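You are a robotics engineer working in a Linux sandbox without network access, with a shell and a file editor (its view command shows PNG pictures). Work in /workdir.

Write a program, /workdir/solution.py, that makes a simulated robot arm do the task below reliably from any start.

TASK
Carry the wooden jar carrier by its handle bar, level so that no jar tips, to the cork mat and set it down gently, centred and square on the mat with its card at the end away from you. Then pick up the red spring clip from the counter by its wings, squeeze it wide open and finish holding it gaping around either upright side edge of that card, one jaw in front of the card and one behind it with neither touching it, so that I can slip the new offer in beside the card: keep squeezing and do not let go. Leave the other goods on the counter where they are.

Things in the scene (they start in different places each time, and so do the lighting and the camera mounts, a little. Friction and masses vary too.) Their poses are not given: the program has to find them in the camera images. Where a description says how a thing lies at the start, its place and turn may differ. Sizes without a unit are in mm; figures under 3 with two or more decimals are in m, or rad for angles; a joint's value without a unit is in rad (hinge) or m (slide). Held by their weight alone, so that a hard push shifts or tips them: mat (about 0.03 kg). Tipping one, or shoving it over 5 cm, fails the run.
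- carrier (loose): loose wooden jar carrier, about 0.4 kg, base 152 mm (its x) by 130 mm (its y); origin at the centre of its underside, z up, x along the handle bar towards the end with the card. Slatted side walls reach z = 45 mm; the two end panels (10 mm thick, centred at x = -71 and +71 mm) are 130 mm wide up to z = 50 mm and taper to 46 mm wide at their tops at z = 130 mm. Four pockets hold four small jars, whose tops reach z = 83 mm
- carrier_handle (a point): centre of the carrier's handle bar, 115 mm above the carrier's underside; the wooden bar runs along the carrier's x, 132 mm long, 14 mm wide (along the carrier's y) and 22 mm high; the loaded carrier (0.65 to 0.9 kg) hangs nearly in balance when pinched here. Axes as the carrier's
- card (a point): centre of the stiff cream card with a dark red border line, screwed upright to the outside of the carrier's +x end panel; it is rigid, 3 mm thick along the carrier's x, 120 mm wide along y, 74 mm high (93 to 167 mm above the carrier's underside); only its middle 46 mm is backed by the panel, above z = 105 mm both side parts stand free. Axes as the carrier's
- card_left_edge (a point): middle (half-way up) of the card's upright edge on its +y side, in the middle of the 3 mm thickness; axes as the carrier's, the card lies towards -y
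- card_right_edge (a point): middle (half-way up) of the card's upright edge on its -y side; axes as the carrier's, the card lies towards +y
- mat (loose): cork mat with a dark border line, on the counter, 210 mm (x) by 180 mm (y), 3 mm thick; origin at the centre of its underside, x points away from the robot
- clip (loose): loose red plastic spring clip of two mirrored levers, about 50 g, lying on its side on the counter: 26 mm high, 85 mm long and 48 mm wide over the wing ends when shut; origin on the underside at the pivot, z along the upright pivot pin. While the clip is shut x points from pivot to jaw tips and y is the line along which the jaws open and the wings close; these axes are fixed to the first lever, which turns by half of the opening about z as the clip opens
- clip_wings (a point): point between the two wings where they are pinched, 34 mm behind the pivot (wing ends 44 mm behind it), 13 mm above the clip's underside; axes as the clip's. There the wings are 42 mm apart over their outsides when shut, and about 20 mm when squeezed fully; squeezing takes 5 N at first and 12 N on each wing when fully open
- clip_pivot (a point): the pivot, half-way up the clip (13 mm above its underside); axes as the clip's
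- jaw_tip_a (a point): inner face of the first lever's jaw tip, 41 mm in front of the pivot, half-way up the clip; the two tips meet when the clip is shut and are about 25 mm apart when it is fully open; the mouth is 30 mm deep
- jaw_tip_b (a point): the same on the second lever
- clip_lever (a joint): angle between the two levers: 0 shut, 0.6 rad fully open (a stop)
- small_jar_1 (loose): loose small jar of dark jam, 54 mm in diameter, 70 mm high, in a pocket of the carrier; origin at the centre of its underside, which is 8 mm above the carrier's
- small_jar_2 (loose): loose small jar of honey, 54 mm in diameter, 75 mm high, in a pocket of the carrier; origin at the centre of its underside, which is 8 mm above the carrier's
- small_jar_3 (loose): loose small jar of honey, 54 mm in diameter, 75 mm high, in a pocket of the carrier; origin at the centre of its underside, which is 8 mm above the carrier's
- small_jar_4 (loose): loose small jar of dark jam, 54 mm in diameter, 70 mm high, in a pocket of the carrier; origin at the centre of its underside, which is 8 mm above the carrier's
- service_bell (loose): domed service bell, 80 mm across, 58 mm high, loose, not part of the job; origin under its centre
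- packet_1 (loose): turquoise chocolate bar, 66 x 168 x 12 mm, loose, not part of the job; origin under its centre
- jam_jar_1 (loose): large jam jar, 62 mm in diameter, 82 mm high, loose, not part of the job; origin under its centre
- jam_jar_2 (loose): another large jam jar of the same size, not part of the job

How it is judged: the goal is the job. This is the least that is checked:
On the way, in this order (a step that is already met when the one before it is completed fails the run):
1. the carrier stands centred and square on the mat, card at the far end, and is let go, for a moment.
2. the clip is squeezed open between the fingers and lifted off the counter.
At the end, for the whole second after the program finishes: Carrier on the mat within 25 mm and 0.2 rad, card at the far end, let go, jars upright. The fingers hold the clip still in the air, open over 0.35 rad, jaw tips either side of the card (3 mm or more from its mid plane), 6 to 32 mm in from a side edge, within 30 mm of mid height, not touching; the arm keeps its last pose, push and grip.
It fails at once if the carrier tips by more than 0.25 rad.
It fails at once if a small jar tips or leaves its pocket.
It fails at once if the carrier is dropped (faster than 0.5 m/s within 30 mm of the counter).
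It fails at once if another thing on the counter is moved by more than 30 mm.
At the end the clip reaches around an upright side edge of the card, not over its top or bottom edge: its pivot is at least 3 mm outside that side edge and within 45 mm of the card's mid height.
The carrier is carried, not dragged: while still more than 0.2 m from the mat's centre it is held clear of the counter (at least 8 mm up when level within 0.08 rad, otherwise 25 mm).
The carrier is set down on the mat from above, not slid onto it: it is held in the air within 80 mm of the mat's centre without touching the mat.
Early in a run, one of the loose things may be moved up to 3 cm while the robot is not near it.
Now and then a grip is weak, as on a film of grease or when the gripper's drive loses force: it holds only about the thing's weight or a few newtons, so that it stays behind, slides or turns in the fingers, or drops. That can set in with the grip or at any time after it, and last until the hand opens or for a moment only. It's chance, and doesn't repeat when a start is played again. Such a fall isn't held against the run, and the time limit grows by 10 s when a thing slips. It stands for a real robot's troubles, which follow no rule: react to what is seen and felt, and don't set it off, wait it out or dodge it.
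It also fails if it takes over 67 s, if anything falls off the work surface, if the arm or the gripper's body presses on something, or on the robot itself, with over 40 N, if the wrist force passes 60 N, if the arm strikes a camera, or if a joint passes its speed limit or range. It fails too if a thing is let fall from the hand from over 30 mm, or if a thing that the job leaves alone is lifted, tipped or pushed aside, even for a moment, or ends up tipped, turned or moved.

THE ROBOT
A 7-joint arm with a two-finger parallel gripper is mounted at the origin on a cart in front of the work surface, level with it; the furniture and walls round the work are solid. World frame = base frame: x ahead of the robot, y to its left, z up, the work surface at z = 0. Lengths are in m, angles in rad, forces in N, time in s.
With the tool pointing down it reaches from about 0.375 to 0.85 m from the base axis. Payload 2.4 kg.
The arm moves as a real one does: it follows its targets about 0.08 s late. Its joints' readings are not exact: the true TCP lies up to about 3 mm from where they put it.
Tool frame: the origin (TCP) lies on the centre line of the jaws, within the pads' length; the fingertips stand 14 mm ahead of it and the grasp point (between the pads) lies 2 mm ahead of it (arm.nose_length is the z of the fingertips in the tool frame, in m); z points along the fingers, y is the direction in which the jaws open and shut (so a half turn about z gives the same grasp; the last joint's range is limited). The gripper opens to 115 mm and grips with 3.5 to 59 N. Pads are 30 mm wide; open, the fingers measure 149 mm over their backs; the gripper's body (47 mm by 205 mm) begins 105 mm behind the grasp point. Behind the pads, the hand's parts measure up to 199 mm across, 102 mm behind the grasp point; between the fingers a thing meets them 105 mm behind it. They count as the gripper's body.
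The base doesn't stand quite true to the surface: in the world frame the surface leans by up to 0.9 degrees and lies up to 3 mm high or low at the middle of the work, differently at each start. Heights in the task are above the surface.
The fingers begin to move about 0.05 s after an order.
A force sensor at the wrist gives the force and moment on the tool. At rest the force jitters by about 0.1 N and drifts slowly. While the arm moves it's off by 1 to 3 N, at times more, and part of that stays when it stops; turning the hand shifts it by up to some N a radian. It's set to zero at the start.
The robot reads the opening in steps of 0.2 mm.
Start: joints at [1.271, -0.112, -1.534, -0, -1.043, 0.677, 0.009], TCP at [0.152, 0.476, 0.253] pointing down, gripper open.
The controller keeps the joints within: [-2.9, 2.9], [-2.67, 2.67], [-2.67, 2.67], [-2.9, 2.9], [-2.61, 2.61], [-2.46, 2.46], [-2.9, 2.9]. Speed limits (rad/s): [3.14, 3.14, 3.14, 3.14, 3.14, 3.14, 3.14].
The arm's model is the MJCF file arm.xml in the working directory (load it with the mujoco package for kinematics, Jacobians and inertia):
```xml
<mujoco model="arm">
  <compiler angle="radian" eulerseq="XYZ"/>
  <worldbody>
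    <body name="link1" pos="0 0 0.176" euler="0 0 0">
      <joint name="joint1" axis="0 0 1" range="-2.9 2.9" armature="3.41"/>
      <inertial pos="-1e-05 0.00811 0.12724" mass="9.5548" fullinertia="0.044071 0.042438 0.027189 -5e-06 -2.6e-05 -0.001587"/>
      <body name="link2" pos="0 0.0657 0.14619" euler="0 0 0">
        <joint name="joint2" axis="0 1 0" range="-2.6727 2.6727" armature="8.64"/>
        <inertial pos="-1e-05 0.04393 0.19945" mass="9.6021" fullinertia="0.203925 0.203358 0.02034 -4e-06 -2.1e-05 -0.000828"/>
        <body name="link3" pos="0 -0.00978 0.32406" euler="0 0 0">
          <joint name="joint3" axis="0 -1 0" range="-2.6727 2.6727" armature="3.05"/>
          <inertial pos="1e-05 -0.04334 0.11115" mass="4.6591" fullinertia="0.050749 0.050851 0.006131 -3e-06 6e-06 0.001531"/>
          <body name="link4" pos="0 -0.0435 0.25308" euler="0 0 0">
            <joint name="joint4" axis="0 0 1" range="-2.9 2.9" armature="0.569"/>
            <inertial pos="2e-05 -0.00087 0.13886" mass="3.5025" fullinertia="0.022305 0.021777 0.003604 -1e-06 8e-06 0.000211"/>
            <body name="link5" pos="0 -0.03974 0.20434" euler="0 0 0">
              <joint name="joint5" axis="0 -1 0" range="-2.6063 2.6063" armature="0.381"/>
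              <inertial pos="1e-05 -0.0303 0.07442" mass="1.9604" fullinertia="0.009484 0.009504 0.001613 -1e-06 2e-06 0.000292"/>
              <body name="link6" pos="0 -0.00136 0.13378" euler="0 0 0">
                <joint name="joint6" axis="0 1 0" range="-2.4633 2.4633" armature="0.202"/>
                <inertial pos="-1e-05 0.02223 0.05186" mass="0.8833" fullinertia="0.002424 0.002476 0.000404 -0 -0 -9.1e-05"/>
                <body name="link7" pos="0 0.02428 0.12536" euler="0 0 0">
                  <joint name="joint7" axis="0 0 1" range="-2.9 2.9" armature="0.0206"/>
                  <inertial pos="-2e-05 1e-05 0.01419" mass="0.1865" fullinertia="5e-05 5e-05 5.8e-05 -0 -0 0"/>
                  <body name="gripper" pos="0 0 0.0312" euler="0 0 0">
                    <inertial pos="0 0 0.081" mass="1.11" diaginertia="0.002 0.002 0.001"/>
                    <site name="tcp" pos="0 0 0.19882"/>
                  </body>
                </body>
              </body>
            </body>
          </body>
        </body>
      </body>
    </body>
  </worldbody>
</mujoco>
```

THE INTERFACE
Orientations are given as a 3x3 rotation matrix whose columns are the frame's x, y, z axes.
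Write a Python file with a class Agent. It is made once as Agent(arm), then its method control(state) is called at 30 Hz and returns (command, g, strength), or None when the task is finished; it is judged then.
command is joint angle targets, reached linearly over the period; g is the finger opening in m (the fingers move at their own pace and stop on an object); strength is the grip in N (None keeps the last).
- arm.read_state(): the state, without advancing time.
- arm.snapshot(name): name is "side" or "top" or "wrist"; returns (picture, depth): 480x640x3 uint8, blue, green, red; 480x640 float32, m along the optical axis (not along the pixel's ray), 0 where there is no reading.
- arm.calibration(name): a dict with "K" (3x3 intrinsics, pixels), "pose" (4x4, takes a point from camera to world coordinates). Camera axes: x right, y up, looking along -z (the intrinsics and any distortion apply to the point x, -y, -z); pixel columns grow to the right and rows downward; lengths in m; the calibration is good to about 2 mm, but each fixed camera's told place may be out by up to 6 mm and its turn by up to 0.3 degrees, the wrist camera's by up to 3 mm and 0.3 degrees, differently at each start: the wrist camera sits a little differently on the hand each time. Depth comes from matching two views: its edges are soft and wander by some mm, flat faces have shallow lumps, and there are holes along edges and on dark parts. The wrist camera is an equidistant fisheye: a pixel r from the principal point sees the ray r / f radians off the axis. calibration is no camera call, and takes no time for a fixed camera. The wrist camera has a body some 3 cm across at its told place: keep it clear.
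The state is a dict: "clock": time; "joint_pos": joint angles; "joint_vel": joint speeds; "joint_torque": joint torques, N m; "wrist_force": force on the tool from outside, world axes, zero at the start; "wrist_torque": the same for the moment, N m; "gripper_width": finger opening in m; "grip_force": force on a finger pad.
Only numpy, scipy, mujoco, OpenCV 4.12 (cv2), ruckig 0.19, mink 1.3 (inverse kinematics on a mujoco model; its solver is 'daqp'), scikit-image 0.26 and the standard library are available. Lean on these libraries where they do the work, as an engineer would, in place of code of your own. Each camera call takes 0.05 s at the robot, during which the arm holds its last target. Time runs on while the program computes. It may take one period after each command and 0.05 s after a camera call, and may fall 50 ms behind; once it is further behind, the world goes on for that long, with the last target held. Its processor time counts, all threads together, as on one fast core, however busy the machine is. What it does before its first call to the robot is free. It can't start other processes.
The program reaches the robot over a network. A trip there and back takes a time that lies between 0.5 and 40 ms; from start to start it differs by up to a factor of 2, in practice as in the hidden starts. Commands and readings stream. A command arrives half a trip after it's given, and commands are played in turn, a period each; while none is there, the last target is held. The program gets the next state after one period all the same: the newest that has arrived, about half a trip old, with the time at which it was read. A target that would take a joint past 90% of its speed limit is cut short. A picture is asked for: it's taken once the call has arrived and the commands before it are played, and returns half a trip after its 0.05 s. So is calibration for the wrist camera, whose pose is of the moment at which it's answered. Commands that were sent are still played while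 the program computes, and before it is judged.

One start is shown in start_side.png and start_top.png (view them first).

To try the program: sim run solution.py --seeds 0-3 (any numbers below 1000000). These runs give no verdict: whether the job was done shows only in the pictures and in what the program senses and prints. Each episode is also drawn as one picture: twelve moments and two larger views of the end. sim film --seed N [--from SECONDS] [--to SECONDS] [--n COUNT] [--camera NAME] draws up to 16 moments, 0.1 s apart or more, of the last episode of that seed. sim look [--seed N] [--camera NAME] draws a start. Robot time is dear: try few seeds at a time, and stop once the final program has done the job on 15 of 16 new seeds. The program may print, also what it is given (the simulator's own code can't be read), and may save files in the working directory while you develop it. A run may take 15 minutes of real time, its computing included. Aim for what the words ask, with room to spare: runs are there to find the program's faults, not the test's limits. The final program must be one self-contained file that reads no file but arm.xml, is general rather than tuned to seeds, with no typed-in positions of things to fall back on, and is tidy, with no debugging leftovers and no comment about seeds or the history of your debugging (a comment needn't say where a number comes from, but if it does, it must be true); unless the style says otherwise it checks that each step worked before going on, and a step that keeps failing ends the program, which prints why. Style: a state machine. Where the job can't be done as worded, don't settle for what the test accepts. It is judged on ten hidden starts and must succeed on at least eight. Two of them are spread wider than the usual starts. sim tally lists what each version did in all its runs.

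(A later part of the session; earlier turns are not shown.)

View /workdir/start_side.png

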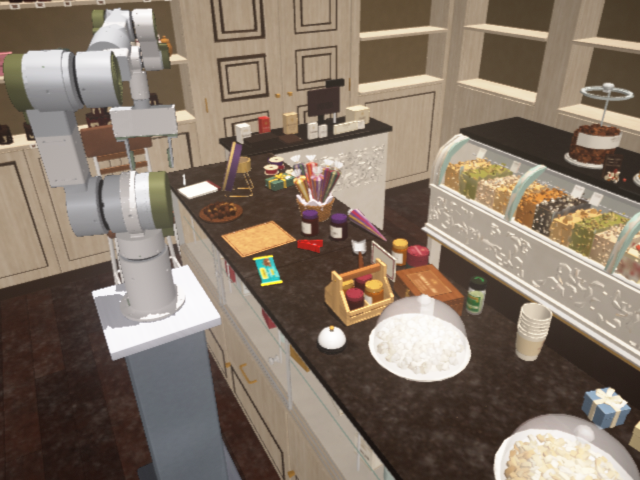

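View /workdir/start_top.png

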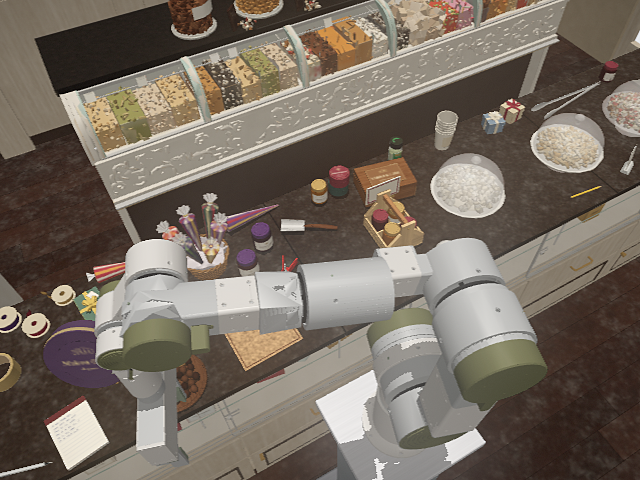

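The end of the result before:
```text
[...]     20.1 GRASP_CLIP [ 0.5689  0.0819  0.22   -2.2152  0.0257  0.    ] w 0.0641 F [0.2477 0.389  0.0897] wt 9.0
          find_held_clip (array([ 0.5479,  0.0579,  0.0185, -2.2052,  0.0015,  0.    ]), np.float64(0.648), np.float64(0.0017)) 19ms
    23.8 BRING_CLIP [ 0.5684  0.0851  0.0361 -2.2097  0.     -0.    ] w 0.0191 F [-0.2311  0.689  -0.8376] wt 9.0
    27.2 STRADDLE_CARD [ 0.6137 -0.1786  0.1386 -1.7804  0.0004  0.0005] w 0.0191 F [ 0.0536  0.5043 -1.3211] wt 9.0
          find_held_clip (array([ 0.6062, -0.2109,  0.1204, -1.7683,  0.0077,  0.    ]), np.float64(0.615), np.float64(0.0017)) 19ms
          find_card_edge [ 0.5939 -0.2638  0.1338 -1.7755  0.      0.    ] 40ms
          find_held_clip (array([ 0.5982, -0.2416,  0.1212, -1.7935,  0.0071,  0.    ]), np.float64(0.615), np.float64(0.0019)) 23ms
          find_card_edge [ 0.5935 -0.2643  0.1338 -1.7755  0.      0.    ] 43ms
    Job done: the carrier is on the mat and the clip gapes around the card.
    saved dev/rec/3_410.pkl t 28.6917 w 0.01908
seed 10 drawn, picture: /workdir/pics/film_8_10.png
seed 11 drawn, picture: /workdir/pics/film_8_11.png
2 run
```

View /workdir/pics/film_8_11.png

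```bash
cd /workdir; cat > dev/log.py <<'E'
import sys,pickle,glob,numpy as np
np.set_printoptions(precision=4,suppress=True,linewidth=220)
R=pickle.load(open(glob.glob(f'/workdir/dev/rec/{sys.argv[1]}*.pkl')[0],'rb'));L=R['log']
a,b=float(sys.argv[2]),float(sys.argv[3]);st=int(sys.argv[4]) if len(sys.argv)>4 else 1
for l in [l for l in L if a<=l[0]<=b][::st]:print('%.2f %-14s'%l[:2],l[2][:4],((l[3]-l[2])[:3]*1e3).round(1),l[4].round(1),'w %.1f g %.1f'%(l[5]*1e3,l[6]))
q=np.array([l[7] for l in L]);t=np.array([l[0] for l in L]);v=np.abs(q[2:]-q[:-2])/np.maximum(t[2:]-t[:-2],.06)[:,None];i=np.unravel_index(v.argmax(),v.shape);print('vmax',v.max(0),t[i[0]],'qrange',q.min(0),q.max(0))
E
python dev/log.py 3_ 14.4 16.7; python dev/log.py 3_ 21.5 23.5 2; python dev/log.py 3_ 7.5 9.7 2
```

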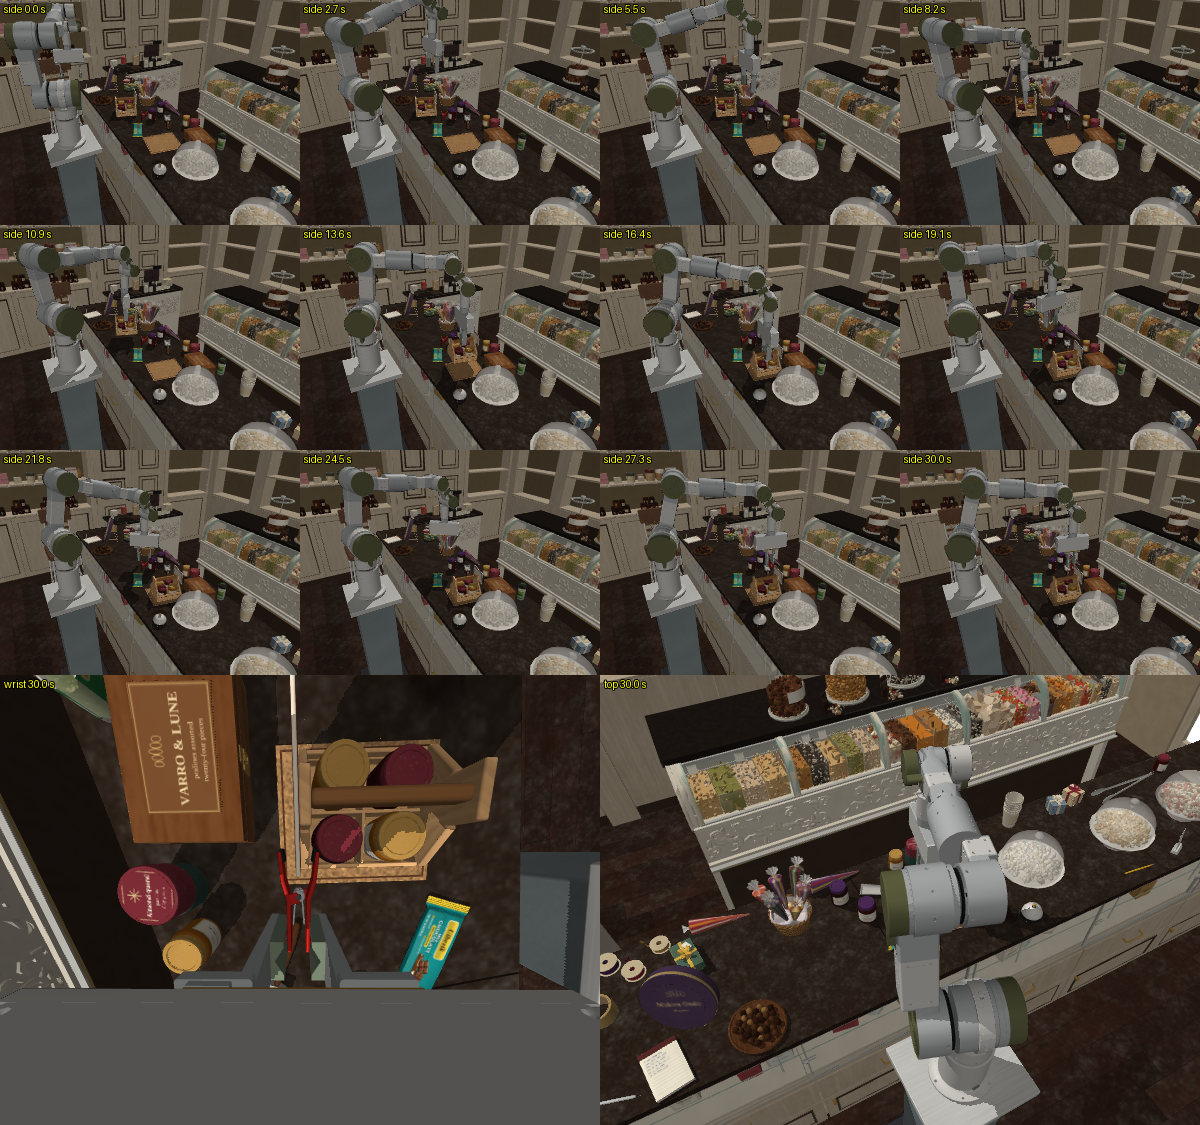

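```text
14.42 CARRY          [ 0.5071 -0.3065  0.1455 -0.1888] [ 2.1 -1.6 19.4] [-0.3  1.  -5.3] w 13.7 g 55.0
14.45 CARRY          [ 0.5071 -0.3065  0.1411 -0.1888] [ 3.2 -2.5 20.2] [ 0.9 -0.  -5.8] w 13.7 g 55.0
14.48 CARRY          [ 0.5071 -0.3065  0.137  -0.1888] [ 3.6 -2.9 19.5] [ 1.4 -1.5 -6.7] w 13.7 g 55.0
14.52 CARRY          [ 0.5071 -0.3065  0.1333 -0.1888] [ 2.9 -2.5 17.7] [ 1.2 -1.8 -7.9] w 13.7 g 55.0
14.55 CARRY          [ 0.5071 -0.3065  0.1301 -0.1888] [ 1.4 -1.3 15. ] [ 0.2 -1.1 -8.5] w 13.7 g 55.0
14.58 CARRY          [ 0.5071 -0.3065  0.1278 -0.1888] [-0.4  0.  11.7] [-0.5  0.5 -9.1] w 13.7 g 55.0
14.62 CARRY          [ 0.5071 -0.3065  0.1263 -0.1888] [-2.1  1.1  7.9] [ -0.7   1.7 -10. ] w 13.7 g 55.0
14.65 CARRY          [ 0.5071 -0.3065  0.1254 -0.1888] [-3.2  1.5  4.3] [ -1.6   1.3 -10.4] w 13.7 g 55.0
14.68 CARRY          [ 0.5071 -0.3065  0.125  -0.1888] [-3.5  1.6  1.4] [ -1.8   0.7 -10.5] w 13.7 g 55.0
14.72 CARRY          [ 0.5071 -0.3065  0.1249 -0.1888] [-3.2  1.4 -0.6] [ -1.1   0.9 -10.8] w 13.7 g 55.0
14.75 CARRY          [ 0.5071 -0.3065  0.1249 -0.1888] [-2.3  1.1 -1.5] [ -0.6   0.8 -10.4] w 13.7 g 55.0
14.78 SET_DOWN       [ 0.5071 -0.3065  0.1248 -0.1888] [-1.4  0.7 -1.4] [ 0.   0.7 -9.7] w 13.7 g 55.0
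14.82 SET_DOWN       [ 0.5071 -0.3065  0.1247 -0.1888] [-0.5  0.1 -0.6] [ 0.1  0.8 -8.4] w 13.7 g 55.0
14.85 SET_DOWN       [ 0.5071 -0.3065  0.1242 -0.1888] [ 0.2 -0.5  0.5] [-0.1  0.4 -7.3] w 13.7 g 55.0
14.88 SET_DOWN       [ 0.5071 -0.3065  0.1233 -0.1888] [ 0.6 -0.9  1.5] [ 0.3 -0.2 -7.2] w 13.7 g 55.0
14.92 SET_DOWN       [ 0.5071 -0.3065  0.122  -0.1888] [ 0.6 -0.8  2.4] [ 0.7 -0.3 -7.9] w 13.7 g 55.0
14.95 SET_DOWN       [ 0.5071 -0.3065  0.1205 -0.1888] [ 0.2 -0.4  3.4] [ 0.2  0.3 -8.7] w 13.7 g 55.0
14.98 SET_DOWN       [ 0.5071 -0.3065  0.1188 -0.1888] [-0.3 -0.   4.8] [-0.7  1.  -8.6] w 13.7 g 55.0
15.02 SET_DOWN       [ 0.5071 -0.3065  0.1172 -0.1888] [-0.5 -0.   6.1] [-1.3  1.  -7.8] w 13.7 g 55.0
15.05 SET_DOWN       [ 0.5071 -0.3065  0.1158 -0.1888] [-0.  -0.4  7. ] [-1.3  0.5 -7.1] w 13.7 g 55.0
15.08 SET_DOWN       [ 0.5071 -0.3065  0.1148 -0.1888] [ 0.9 -1.   6.9] [-0.3 -0.1 -7.3] w 13.7 g 55.0
15.12 SET_DOWN       [ 0.5071 -0.3065  0.1142 -0.1888] [ 1.7 -1.4  5.9] [ 0.8 -0.4 -7.7] w 13.7 g 55.0
15.15 SET_DOWN       [ 0.5071 -0.3065  0.1139 -0.1888] [ 1.8 -1.3  4.2] [ 1.  -0.5 -8.1] w 13.7 g 55.0
15.18 SET_DOWN       [ 0.5071 -0.3065  0.1139 -0.1888] [ 1.2 -0.9  2.5] [ 0.5 -0.2 -8.9] w 13.7 g 55.0
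15.22 SET_DOWN       [ 0.5071 -0.3065  0.1139 -0.1888] [ 0.1 -0.3  0.9] [-0.5  0.4 -9.5] w 13.7 g 55.0
15.25 SET_DOWN       [ 0.5071 -0.3065  0.1138 -0.1888] [-1.1  0.4 -0.2] [-1.5  0.9 -9.6] w 13.7 g 55.0
15.28 SET_DOWN       [ 0.5071 -0.3065  0.1137 -0.1888] [-1.7  0.7 -0.7] [-1.8  0.8 -9.4] w 13.7 g 55.0
15.32 SET_DOWN       [ 0.5071 -0.3065  0.1133 -0.1888] [-1.5  0.6 -0.4] [-1.   0.7 -9.2] w 13.7 g 55.0
15.35 SET_DOWN       [ 0.5071 -0.3065  0.1129 -0.1888] [-0.8  0.3  0.3] [-0.4  0.5 -8.9] w 13.7 g 55.0
15.38 SET_DOWN       [ 0.5071 -0.3065  0.1125 -0.1888] [-0.1 -0.2  1.2] [-0.2  0.3 -8. ] w 13.7 g 55.0
15.42 SET_DOWN       [ 0.5071 -0.3065  0.1121 -0.1888] [ 0.4 -0.5  1.8] [-0.1 -0.  -7.7] w 13.7 g 55.0
15.45 SET_DOWN       [ 0.5071 -0.3065  0.1117 -0.1888] [ 0.7 -0.7  2.1] [ 0.2 -0.4 -8. ] w 13.7 g 55.0
15.48 SET_DOWN       [ 0.5071 -0.3065  0.1113 -0.1888] [ 0.6 -0.7  2.1] [-0.  -0.1 -8.4] w 13.7 g 55.0
15.52 SET_DOWN       [ 0.5071 -0.3065  0.1109 -0.1888] [ 0.3 -0.5  2.1] [-0.4  0.3 -8.4] w 13.7 g 55.0
15.55 SET_DOWN       [ 0.5071 -0.3065  0.1105 -0.1888] [ 0.  -0.2  2. ] [-0.4  0.5 -8.3] w 13.7 g 55.0
15.58 SET_DOWN       [ 0.5071 -0.3065  0.1101 -0.1888] [-0.2 -0.1  1.8] [-0.5  0.6 -8.2] w 13.7 g 55.0
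15.62 SET_DOWN       [ 0.5071 -0.3065  0.1097 -0.1888] [-0.4 -0.1  1.6] [-0.4  0.5 -8.5] w 13.7 g 55.0
15.65 SET_DOWN       [ 0.5071 -0.3065  0.1093 -0.1888] [-0.5  0.   1.5] [-0.5  1.2 -6.8] w 13.7 g 55.0
15.68 SET_DOWN       [ 0.5071 -0.3065  0.1089 -0.1888] [-0.4  0.   1.7] [-0.9  1.3 -5.3] w 13.7 g 55.0
15.72 SET_DOWN       [ 0.5071 -0.3065  0.1085 -0.1888] [-0.2 -0.1  2. ] [-1.2  1.1 -4.5] w 13.7 g 55.0
15.75 SET_DOWN       [ 0.5071 -0.3065  0.1081 -0.1888] [ 0.1 -0.2  2.3] [-1.2  0.9 -3.7] w 13.7 g 55.0
15.78 SET_DOWN       [ 0.5071 -0.3065  0.1079 -0.1888] [ 0.2 -0.3  2.5] [-1.7  1.2 -2. ] w 13.7 g 55.0
15.82 SET_DOWN       [ 0.5071 -0.3065  0.1079 -0.1888] [ 0.2 -0.3  2.5] [-2.2  1.3  0.4] w 13.7 g 55.0
15.85 SET_DOWN       [ 0.5071 -0.3065  0.1079 -0.1888] [ 0.2 -0.3  2.5] [-2.8  1.7  3.6] w 13.7 g 55.0
15.88 SET_DOWN       [ 0.5071 -0.3065  0.1079 -0.1888] [ 0.2 -0.3  2.5] [-3.2  1.9  5.3] w 13.7 g 55.0
15.92 SET_DOWN       [ 0.5071 -0.3065  0.1079 -0.1888] [ 0.2 -0.3  2.5] [-3.5  2.   6.3] w 13.7 g 55.0
15.95 SET_DOWN       [ 0.5071 -0.3065  0.1079 -0.1888] [ 0.2 -0.3  2.5] [-3.6  2.   7.1] w 13.7 g 55.0
15.98 SET_DOWN       [ 0.5071 -0.3065  0.1079 -0.1888] [ 0.2 -0.3  2.5] [-3.7  2.2  7.4] w 13.7 g 55.0
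16.02 RELEASE_CARRIER [ 0.5071 -0.3065  0.1079 -0.1888] [ 0.2 -0.3  2.5] [-3.7  2.1  7.4] w 13.7 g 55.0
16.05 RELEASE_CARRIER [ 0.5071 -0.3065  0.1079 -0.1888] [ 0.2 -0.3  2.5] [-3.8  2.1  7.4] w 13.7 g 55.0
16.08 RELEASE_CARRIER [ 0.5071 -0.3065  0.1079 -0.1888] [ 0.2 -0.3  2.5] [-3.8  2.   6.8] w 13.8 g 19.1
16.12 RELEASE_CARRIER [ 0.5071 -0.3065  0.1079 -0.1888] [ 1.5 -0.8  2.1] [ 0.4  0.2 -0.2] w 15.6 g 0.0
16.15 RELEASE_CARRIER [ 0.5071 -0.3065  0.1079 -0.1888] [ 2.4 -1.3  1.6] [ 0.7 -0.3 -0.1] w 18.6 g 0.0
16.18 RELEASE_CARRIER [ 0.5071 -0.3065  0.1079 -0.1888] [ 2.3 -1.2  1.2] [ 0.3  0.4 -0. ] w 22.3 g 0.0
16.22 RELEASE_CARRIER [ 0.5071 -0.3065  0.1079 -0.1888] [ 1.8 -1.   1. ] [-1.2  0.5 -0. ] w 26.1 g 0.0
16.25 RELEASE_CARRIER [ 0.5071 -0.3065  0.1079 -0.1888] [ 1.9 -1.1  0.8] [ 0.1 -0.1 -0.2] w 30.1 g 0.0
16.28 RELEASE_CARRIER [ 0.5071 -0.3065  0.1079 -0.1888] [ 1.9 -1.   0.6] [-0.  -0.1 -0. ] w 34.2 g 0.0
16.32 RELEASE_CARRIER [ 0.5071 -0.3065  0.1079 -0.1888] [ 1.6 -0.9  0.5] [-0.6  0.6  0.1] w 38.2 g 0.0
16.35 RELEASE_CARRIER [ 0.5071 -0.3065  0.1079 -0.1888] [ 1.6 -0.9  0.4] [-0.2  0.4  0.1] w 42.3 g 0.0
16.38 RELEASE_CARRIER [ 0.5071 -0.3065  0.1079 -0.1888] [ 1.7 -1.   0.4] [-0.   0.2 -0. ] w 46.1 g 0.0
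16.42 RELEASE_CARRIER [ 0.5071 -0.3065  0.1079 -0.1888] [ 1.6 -0.9  0.4] [-0.5  0.5 -0. ] w 48.0 g 0.0
16.45 RELEASE_CARRIER [ 0.5071 -0.3065  0.1079 -0.1888] [ 1.6 -0.9  0.4] [-0.4  0.4  0. ] w 49.0 g 0.0
16.48 RELEASE_CARRIER [ 0.5071 -0.3065  0.1079 -0.1888] [ 1.6 -0.9  0.3] [-0.3  0.3  0. ] w 49.4 g 0.0
16.52 RELEASE_CARRIER [ 0.5071 -0.3065  0.1079 -0.1888] [ 1.6 -0.8  0.3] [-0.3  0.3  0.1] w 49.8 g 0.0
16.55 RELEASE_CARRIER [ 0.5071 -0.3065  0.1079 -0.1888] [ 1.5 -0.8  0.3] [-0.4  0.2  0. ] w 49.9 g 0.0
16.58 RELEASE_CARRIER [ 0.5071 -0.3065  0.1079 -0.1888] [ 1.5 -0.9  0.3] [-0.3  0.2 -0. ] w 49.9 g 0.0
16.62 RELEASE_CARRIER [ 0.5071 -0.3065  0.1079 -0.1888] [ 1.5 -0.9  0.2] [-0.4  0.4 -0. ] w 49.9 g 0.0
16.65 RELEASE_CARRIER [ 0.5071 -0.3065  0.1083 -0.1888] [ 1.5 -0.8 -0.2] [-0.4  0.3 -0.1] w 49.9 g 0.0
16.68 RELEASE_CARRIER [ 0.5071 -0.3065  0.1094 -0.1888] [ 1.5 -0.8 -1.3] [-0.2  0.3 -0. ] w 49.9 g 0.0
vmax [1.1849 0.5888 0.7569 0.0972 0.229  0.4512 2.7012] 18.9167 qrange [-0.5462 -0.2905 -1.8547 -0.014  -1.1206  0.4401 -0.4218] [ 1.2708  0.3041 -1.2388  0.0094 -0.8007  0.8795  2.3796]
21.51 GRASP_CLIP     [ 0.5684  0.0851  0.0561 -2.2097] [-1.2  1.1  1.1] [ 0.   0.2 -1.1] w 64.1 g 0.0
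21.57 GRASP_CLIP     [ 0.5684  0.0851  0.0561 -2.2097] [-0.5  0.9  0.2] [ 0.2  0.3 -0.5] w 64.1 g 0.0
21.64 GRASP_CLIP     [ 0.5684  0.0851  0.0554 -2.2097] [0.6 0.7 1.5] [-0.   0.7  0.2] w 64.1 g 0.0
21.71 GRASP_CLIP     [ 0.5684  0.0851  0.0531 -2.2097] [1.  0.4 3.7] [0.1 0.7 0. ] w 64.1 g 0.0
21.77 GRASP_CLIP     [ 0.5684  0.0851  0.0487 -2.2097] [0.9 0.2 7.5] [-0.6  0.5  0.1] w 64.1 g 0.0
21.84 GRASP_CLIP     [ 0.5684  0.0851  0.0435 -2.2097] [ 2.2  0.4 10.8] [0.2 0.3 1.3] w 64.1 g 0.0
21.91 GRASP_CLIP     [ 0.5684  0.0851  0.0382 -2.2097] [ 2.1  0.3 11.2] [0.4 1.5 0.4] w 64.1 g 0.0
21.98 GRASP_CLIP     [ 0.5684  0.0851  0.0328 -2.2097] [0.4 0.  9.9] [-0.5  0.9  0.2] w 64.1 g 0.0
22.04 GRASP_CLIP     [ 0.5684  0.0851  0.0277 -2.2097] [-0.6 -0.2  8.7] [-0.1  0.8 -0.2] w 64.1 g 0.0
22.11 GRASP_CLIP     [ 0.5684  0.0851  0.0236 -2.2097] [-0.5 -0.2  7.3] [-0.5  0.3  0. ] w 64.1 g 0.0
22.18 GRASP_CLIP     [ 0.5684  0.0851  0.0216 -2.2097] [-0.4 -0.1  4.4] [0.3 0.4 0.2] w 64.1 g 0.0
22.24 GRASP_CLIP     [ 0.5684  0.0851  0.0211 -2.2097] [-0.9 -0.2  0.9] [ 0.3  0.4 -0.7] w 64.1 g 0.0
22.31 GRASP_CLIP     [ 0.5684  0.0851  0.0211 -2.2097] [-1.3 -0.3 -0.8] [-0.1  0.7 -0.7] w 64.1 g 0.0
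22.38 GRASP_CLIP     [ 0.5684  0.0851  0.0211 -2.2097] [-0.6 -0.1 -0.5] [-0.2  0.5 -0.1] w 64.1 g 0.0
22.44 GRASP_CLIP     [ 0.5684  0.0851  0.0211 -2.2097] [ 0.2  0.  -0.1] [0.8 0.7 0.3] w 64.1 g 0.0
22.51 GRASP_CLIP     [ 0.5684  0.0851  0.0211 -2.2097] [-0.5 -0.1 -0.6] [-0.1  0.5 -0.2] w 64.1 g 0.0
22.57 GRASP_CLIP     [ 0.5684  0.0851  0.0211 -2.2097] [-0.2 -0.1 -0.5] [0.4 0.4 0. ] w 62.0 g 0.0
22.64 GRASP_CLIP     [ 0.5684  0.0851  0.0211 -2.2097] [ 0.1 -0.  -0.2] [0.4 0.6 0.3] w 55.3 g 0.0
22.71 GRASP_CLIP     [ 0.5684  0.0851  0.0211 -2.2097] [-0.3 -0.1 -0.6] [-0.1  0.3 -0.2] w 47.5 g 0.1
22.77 GRASP_CLIP     [ 0.5684  0.0851  0.0211 -2.2097] [-0.1 -0.1 -0.4] [ 0.3  0.3 -0.2] w 39.4 g 5.7
22.84 GRASP_CLIP     [ 0.5684  0.0851  0.0211 -2.2097] [-0.1 -0.  -0.4] [ 0.5  0.5 -0.2] w 31.3 g 6.9
22.91 GRASP_CLIP     [ 0.5684  0.0851  0.0211 -2.2097] [-0.4 -0.1 -0.6] [-0.1  0.6  0.4] w 23.1 g 8.2
22.98 GRASP_CLIP     [ 0.5684  0.0851  0.0211 -2.2097] [-0.1 -0.  -0.4] [ 0.4  0.7 -0.3] w 19.1 g 35.0
23.04 GRASP_CLIP     [ 0.5684  0.0851  0.0211 -2.2097] [-0.2 -0.1 -0.5] [ 0.1  0.6 -0.4] w 19.1 g 35.0
23.11 GRASP_CLIP     [ 0.5684  0.0851  0.0213 -2.2097] [-0.3 -0.1 -0.8] [ 0.1  0.5 -0.6] w 19.1 g 35.0
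23.18 GRASP_CLIP     [ 0.5684  0.0851  0.0231 -2.2097] [-0.1 -0.  -2.4] [ 0.3  0.5 -0.4] w 19.1 g 35.0
23.24 GRASP_CLIP     [ 0.5684  0.0851  0.0267 -2.2097] [-0.3 -0.1 -6.1] [ 0.1  0.4 -0.5] w 19.1 g 35.0
23.31 GRASP_CLIP     [ 0.5684  0.0851  0.031  -2.2097] [ -0.3  -0.1 -10.1] [ 0.6  0.6 -1.3] w 19.1 g 35.0
23.38 GRASP_CLIP     [ 0.5684  0.0851  0.0345 -2.2097] [ -1.7  -0.4 -10.7] [ 0.4  0.6 -1. ] w 19.1 g 35.0
23.44 GRASP_CLIP     [ 0.5684  0.0851  0.0359 -2.2097] [-2.5 -0.5 -7.5] [-0.3  0.7 -0.6] w 19.1 g 35.0
vmax [1.1849 0.5888 0.7569 0.0972 0.229  0.4512 2.7012] 18.9167 qrange [-0.5462 -0.2905 -1.8547 -0.014  -1.1206  0.4401 -0.4218] [ 1.2708  0.3041 -1.2388  0.0094 -0.8007  0.8795  2.3796]
7.52 GRASP_CARRIER  [ 0.4649  0.1887  0.1947 -0.3301] [-0.2 -0.1 -1.1] [-0.5  0.4 -0.1] w 50.1 g 0.0
7.58 GRASP_CARRIER  [ 0.4649  0.1887  0.193  -0.3301] [-0.  -0.1  1.1] [-0.5  0.2  0. ] w 49.9 g 0.0
7.65 GRASP_CARRIER  [ 0.4649  0.1887  0.1883 -0.3301] [ 0.2 -0.   5.9] [-0.5  0.2  0.2] w 49.9 g 0.0
7.72 GRASP_CARRIER  [ 0.4649  0.1887  0.1801 -0.3301] [ 1.5  0.5 13.9] [-0.9  0.4  0.6] w 49.9 g 0.0
7.78 GRASP_CARRIER  [ 0.4649  0.1887  0.1688 -0.3301] [ 4.2  1.7 22.9] [0.6 0.3 2.1] w 49.9 g 0.0
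7.85 GRASP_CARRIER  [ 0.4649  0.1887  0.1556 -0.3301] [ 4.4  2.  28. ] [-0.2  0.3  2.2] w 49.9 g 0.0
7.92 GRASP_CARRIER  [ 0.4649  0.1887  0.1421 -0.3301] [ 3.   1.4 28. ] [-0.9  0.4 -0.2] w 49.9 g 0.0
7.98 GRASP_CARRIER  [ 0.4649  0.1887  0.1297 -0.3301] [ 1.1  0.5 24.4] [-0.4  1.1  0.3] w 49.9 g 0.0
8.05 GRASP_CARRIER  [ 0.4649  0.1887  0.1199 -0.3301] [-0.2 -0.1 19. ] [-1.  -0.5 -1. ] w 49.9 g 0.0
8.12 GRASP_CARRIER  [ 0.4649  0.1887  0.1136 -0.3301] [-0.9 -0.4 12.4] [-0.3  0.1 -0.9] w 49.9 g 0.0
8.18 GRASP_CARRIER  [ 0.4649  0.1887  0.1107 -0.3301] [-1.4 -0.7  5.8] [-0.3  0.2 -1.2] w 49.9 g 0.0
8.25 GRASP_CARRIER  [ 0.4649  0.1887  0.11   -0.3301] [-1.4 -0.7  1.2] [-0.6  0.2 -1.1] w 49.9 g 0.0
8.32 GRASP_CARRIER  [ 0.4649  0.1887  0.1099 -0.3301] [-0.7 -0.4 -0.4] [-0.4  0.  -0.4] w 49.9 g 0.0
8.38 GRASP_CARRIER  [ 0.4649  0.1887  0.1099 -0.3301] [0.3 0.  0.1] [-0.4  0.1  0.5] w 49.9 g 0.0
8.45 GRASP_CARRIER  [ 0.4649  0.1887  0.1099 -0.3301] [0.6 0.2 0.2] [-0.2  0.4  0.2] w 49.9 g 0.0
8.52 GRASP_CARRIER  [ 0.4649  0.1887  0.1099 -0.3301] [ 0.  -0.1 -0.2] [-0.8 -0.  -0.5] w 49.9 g 0.0
8.58 GRASP_CARRIER  [ 0.4649  0.1887  0.1099 -0.3301] [0.6 0.2 0.2] [-0.1  0.4  0. ] w 48.0 g 0.0
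8.65 GRASP_CARRIER  [ 0.4649  0.1887  0.1099 -0.3301] [0.5 0.1 0.1] [-0.3  0.3  0.1] w 41.3 g 0.0
8.72 GRASP_CARRIER  [ 0.4649  0.1887  0.1099 -0.3301] [ 0.2 -0.  -0.1] [-0.6  0.3 -0.4] w 33.5 g 0.0
8.78 GRASP_CARRIER  [ 0.4649  0.1887  0.1099 -0.3301] [0.6 0.1 0.2] [-0.2  0.5  0.3] w 25.4 g 0.0
8.85 GRASP_CARRIER  [ 0.4649  0.1887  0.1099 -0.3301] [0.4 0.  0. ] [0.5 0.6 2.1] w 17.2 g 2.9
8.92 GRASP_CARRIER  [ 0.4649  0.1887  0.1099 -0.3301] [-0.  -0.7 -0. ] [-1.4 -1.4  1.6] w 13.7 g 55.0
8.98 GRASP_CARRIER  [ 0.4649  0.1887  0.1099 -0.3301] [ 0.  -0.5 -0. ] [-1.1 -1.   0.8] w 13.7 g 55.0
9.05 GRASP_CARRIER  [ 0.4649  0.1887  0.1101 -0.3301] [ 0.  -0.5 -0.2] [-1.  -1.4  0.7] w 13.7 g 55.0
9.12 GRASP_CARRIER  [ 0.4649  0.1887  0.1115 -0.3301] [ 0.  -0.5 -1.6] [-1.3 -1.2  1.2] w 13.7 g 55.0
9.18 GRASP_CARRIER  [ 0.4649  0.1887  0.1147 -0.3301] [ 0.  -0.5 -4.7] [-1.2 -1.3  1.1] w 13.7 g 55.0
9.25 GRASP_CARRIER  [ 0.4649  0.1887  0.1186 -0.3301] [ 0.  -0.5 -8.7] [-1.  -1.4  0.5] w 13.7 g 55.0
9.32 GRASP_CARRIER  [ 0.4649  0.1887  0.1223 -0.3301] [ -0.8  -0.5 -12.1] [  1.1   1.  -10.2] w 13.7 g 55.0
9.38 GRASP_CARRIER  [ 0.4649  0.1887  0.1244 -0.3301] [ -3.7  -1.5 -11. ] [-1.9  0.3 -9.9] w 13.7 g 55.0
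9.45 GRASP_CARRIER  [ 0.4649  0.1887  0.1249 -0.3301] [-3.4 -2.  -6.3] [-1.8 -1.  -7.7] w 13.7 g 55.0
9.52 GRASP_CARRIER  [ 0.4649  0.1887  0.1249 -0.3301] [ 0.4 -0.1 -2.1] [ 1.   1.1 -7.9] w 13.7 g 55.0
9.58 GRASP_CARRIER  [ 0.4649  0.1887  0.1249 -0.3301] [ 2.   0.5 -0.1] [ 1.2  0.8 -7.1] w 13.7 g 55.0
9.65 GRASP_CARRIER  [ 0.4649  0.1887  0.1249 -0.3301] [ 0.6 -0.2 -0.5] [ 0.3 -0.  -8.5] w 13.7 g 55.0
vmax [1.1849 0.5888 0.7569 0.0972 0.229  0.4512 2.7012] 18.9167 qrange [-0.5462 -0.2905 -1.8547 -0.014  -1.1206  0.4401 -0.4218] [ 1.2708  0.3041 -1.2388  0.0094 -0.8007  0.8795  2.3796]
```

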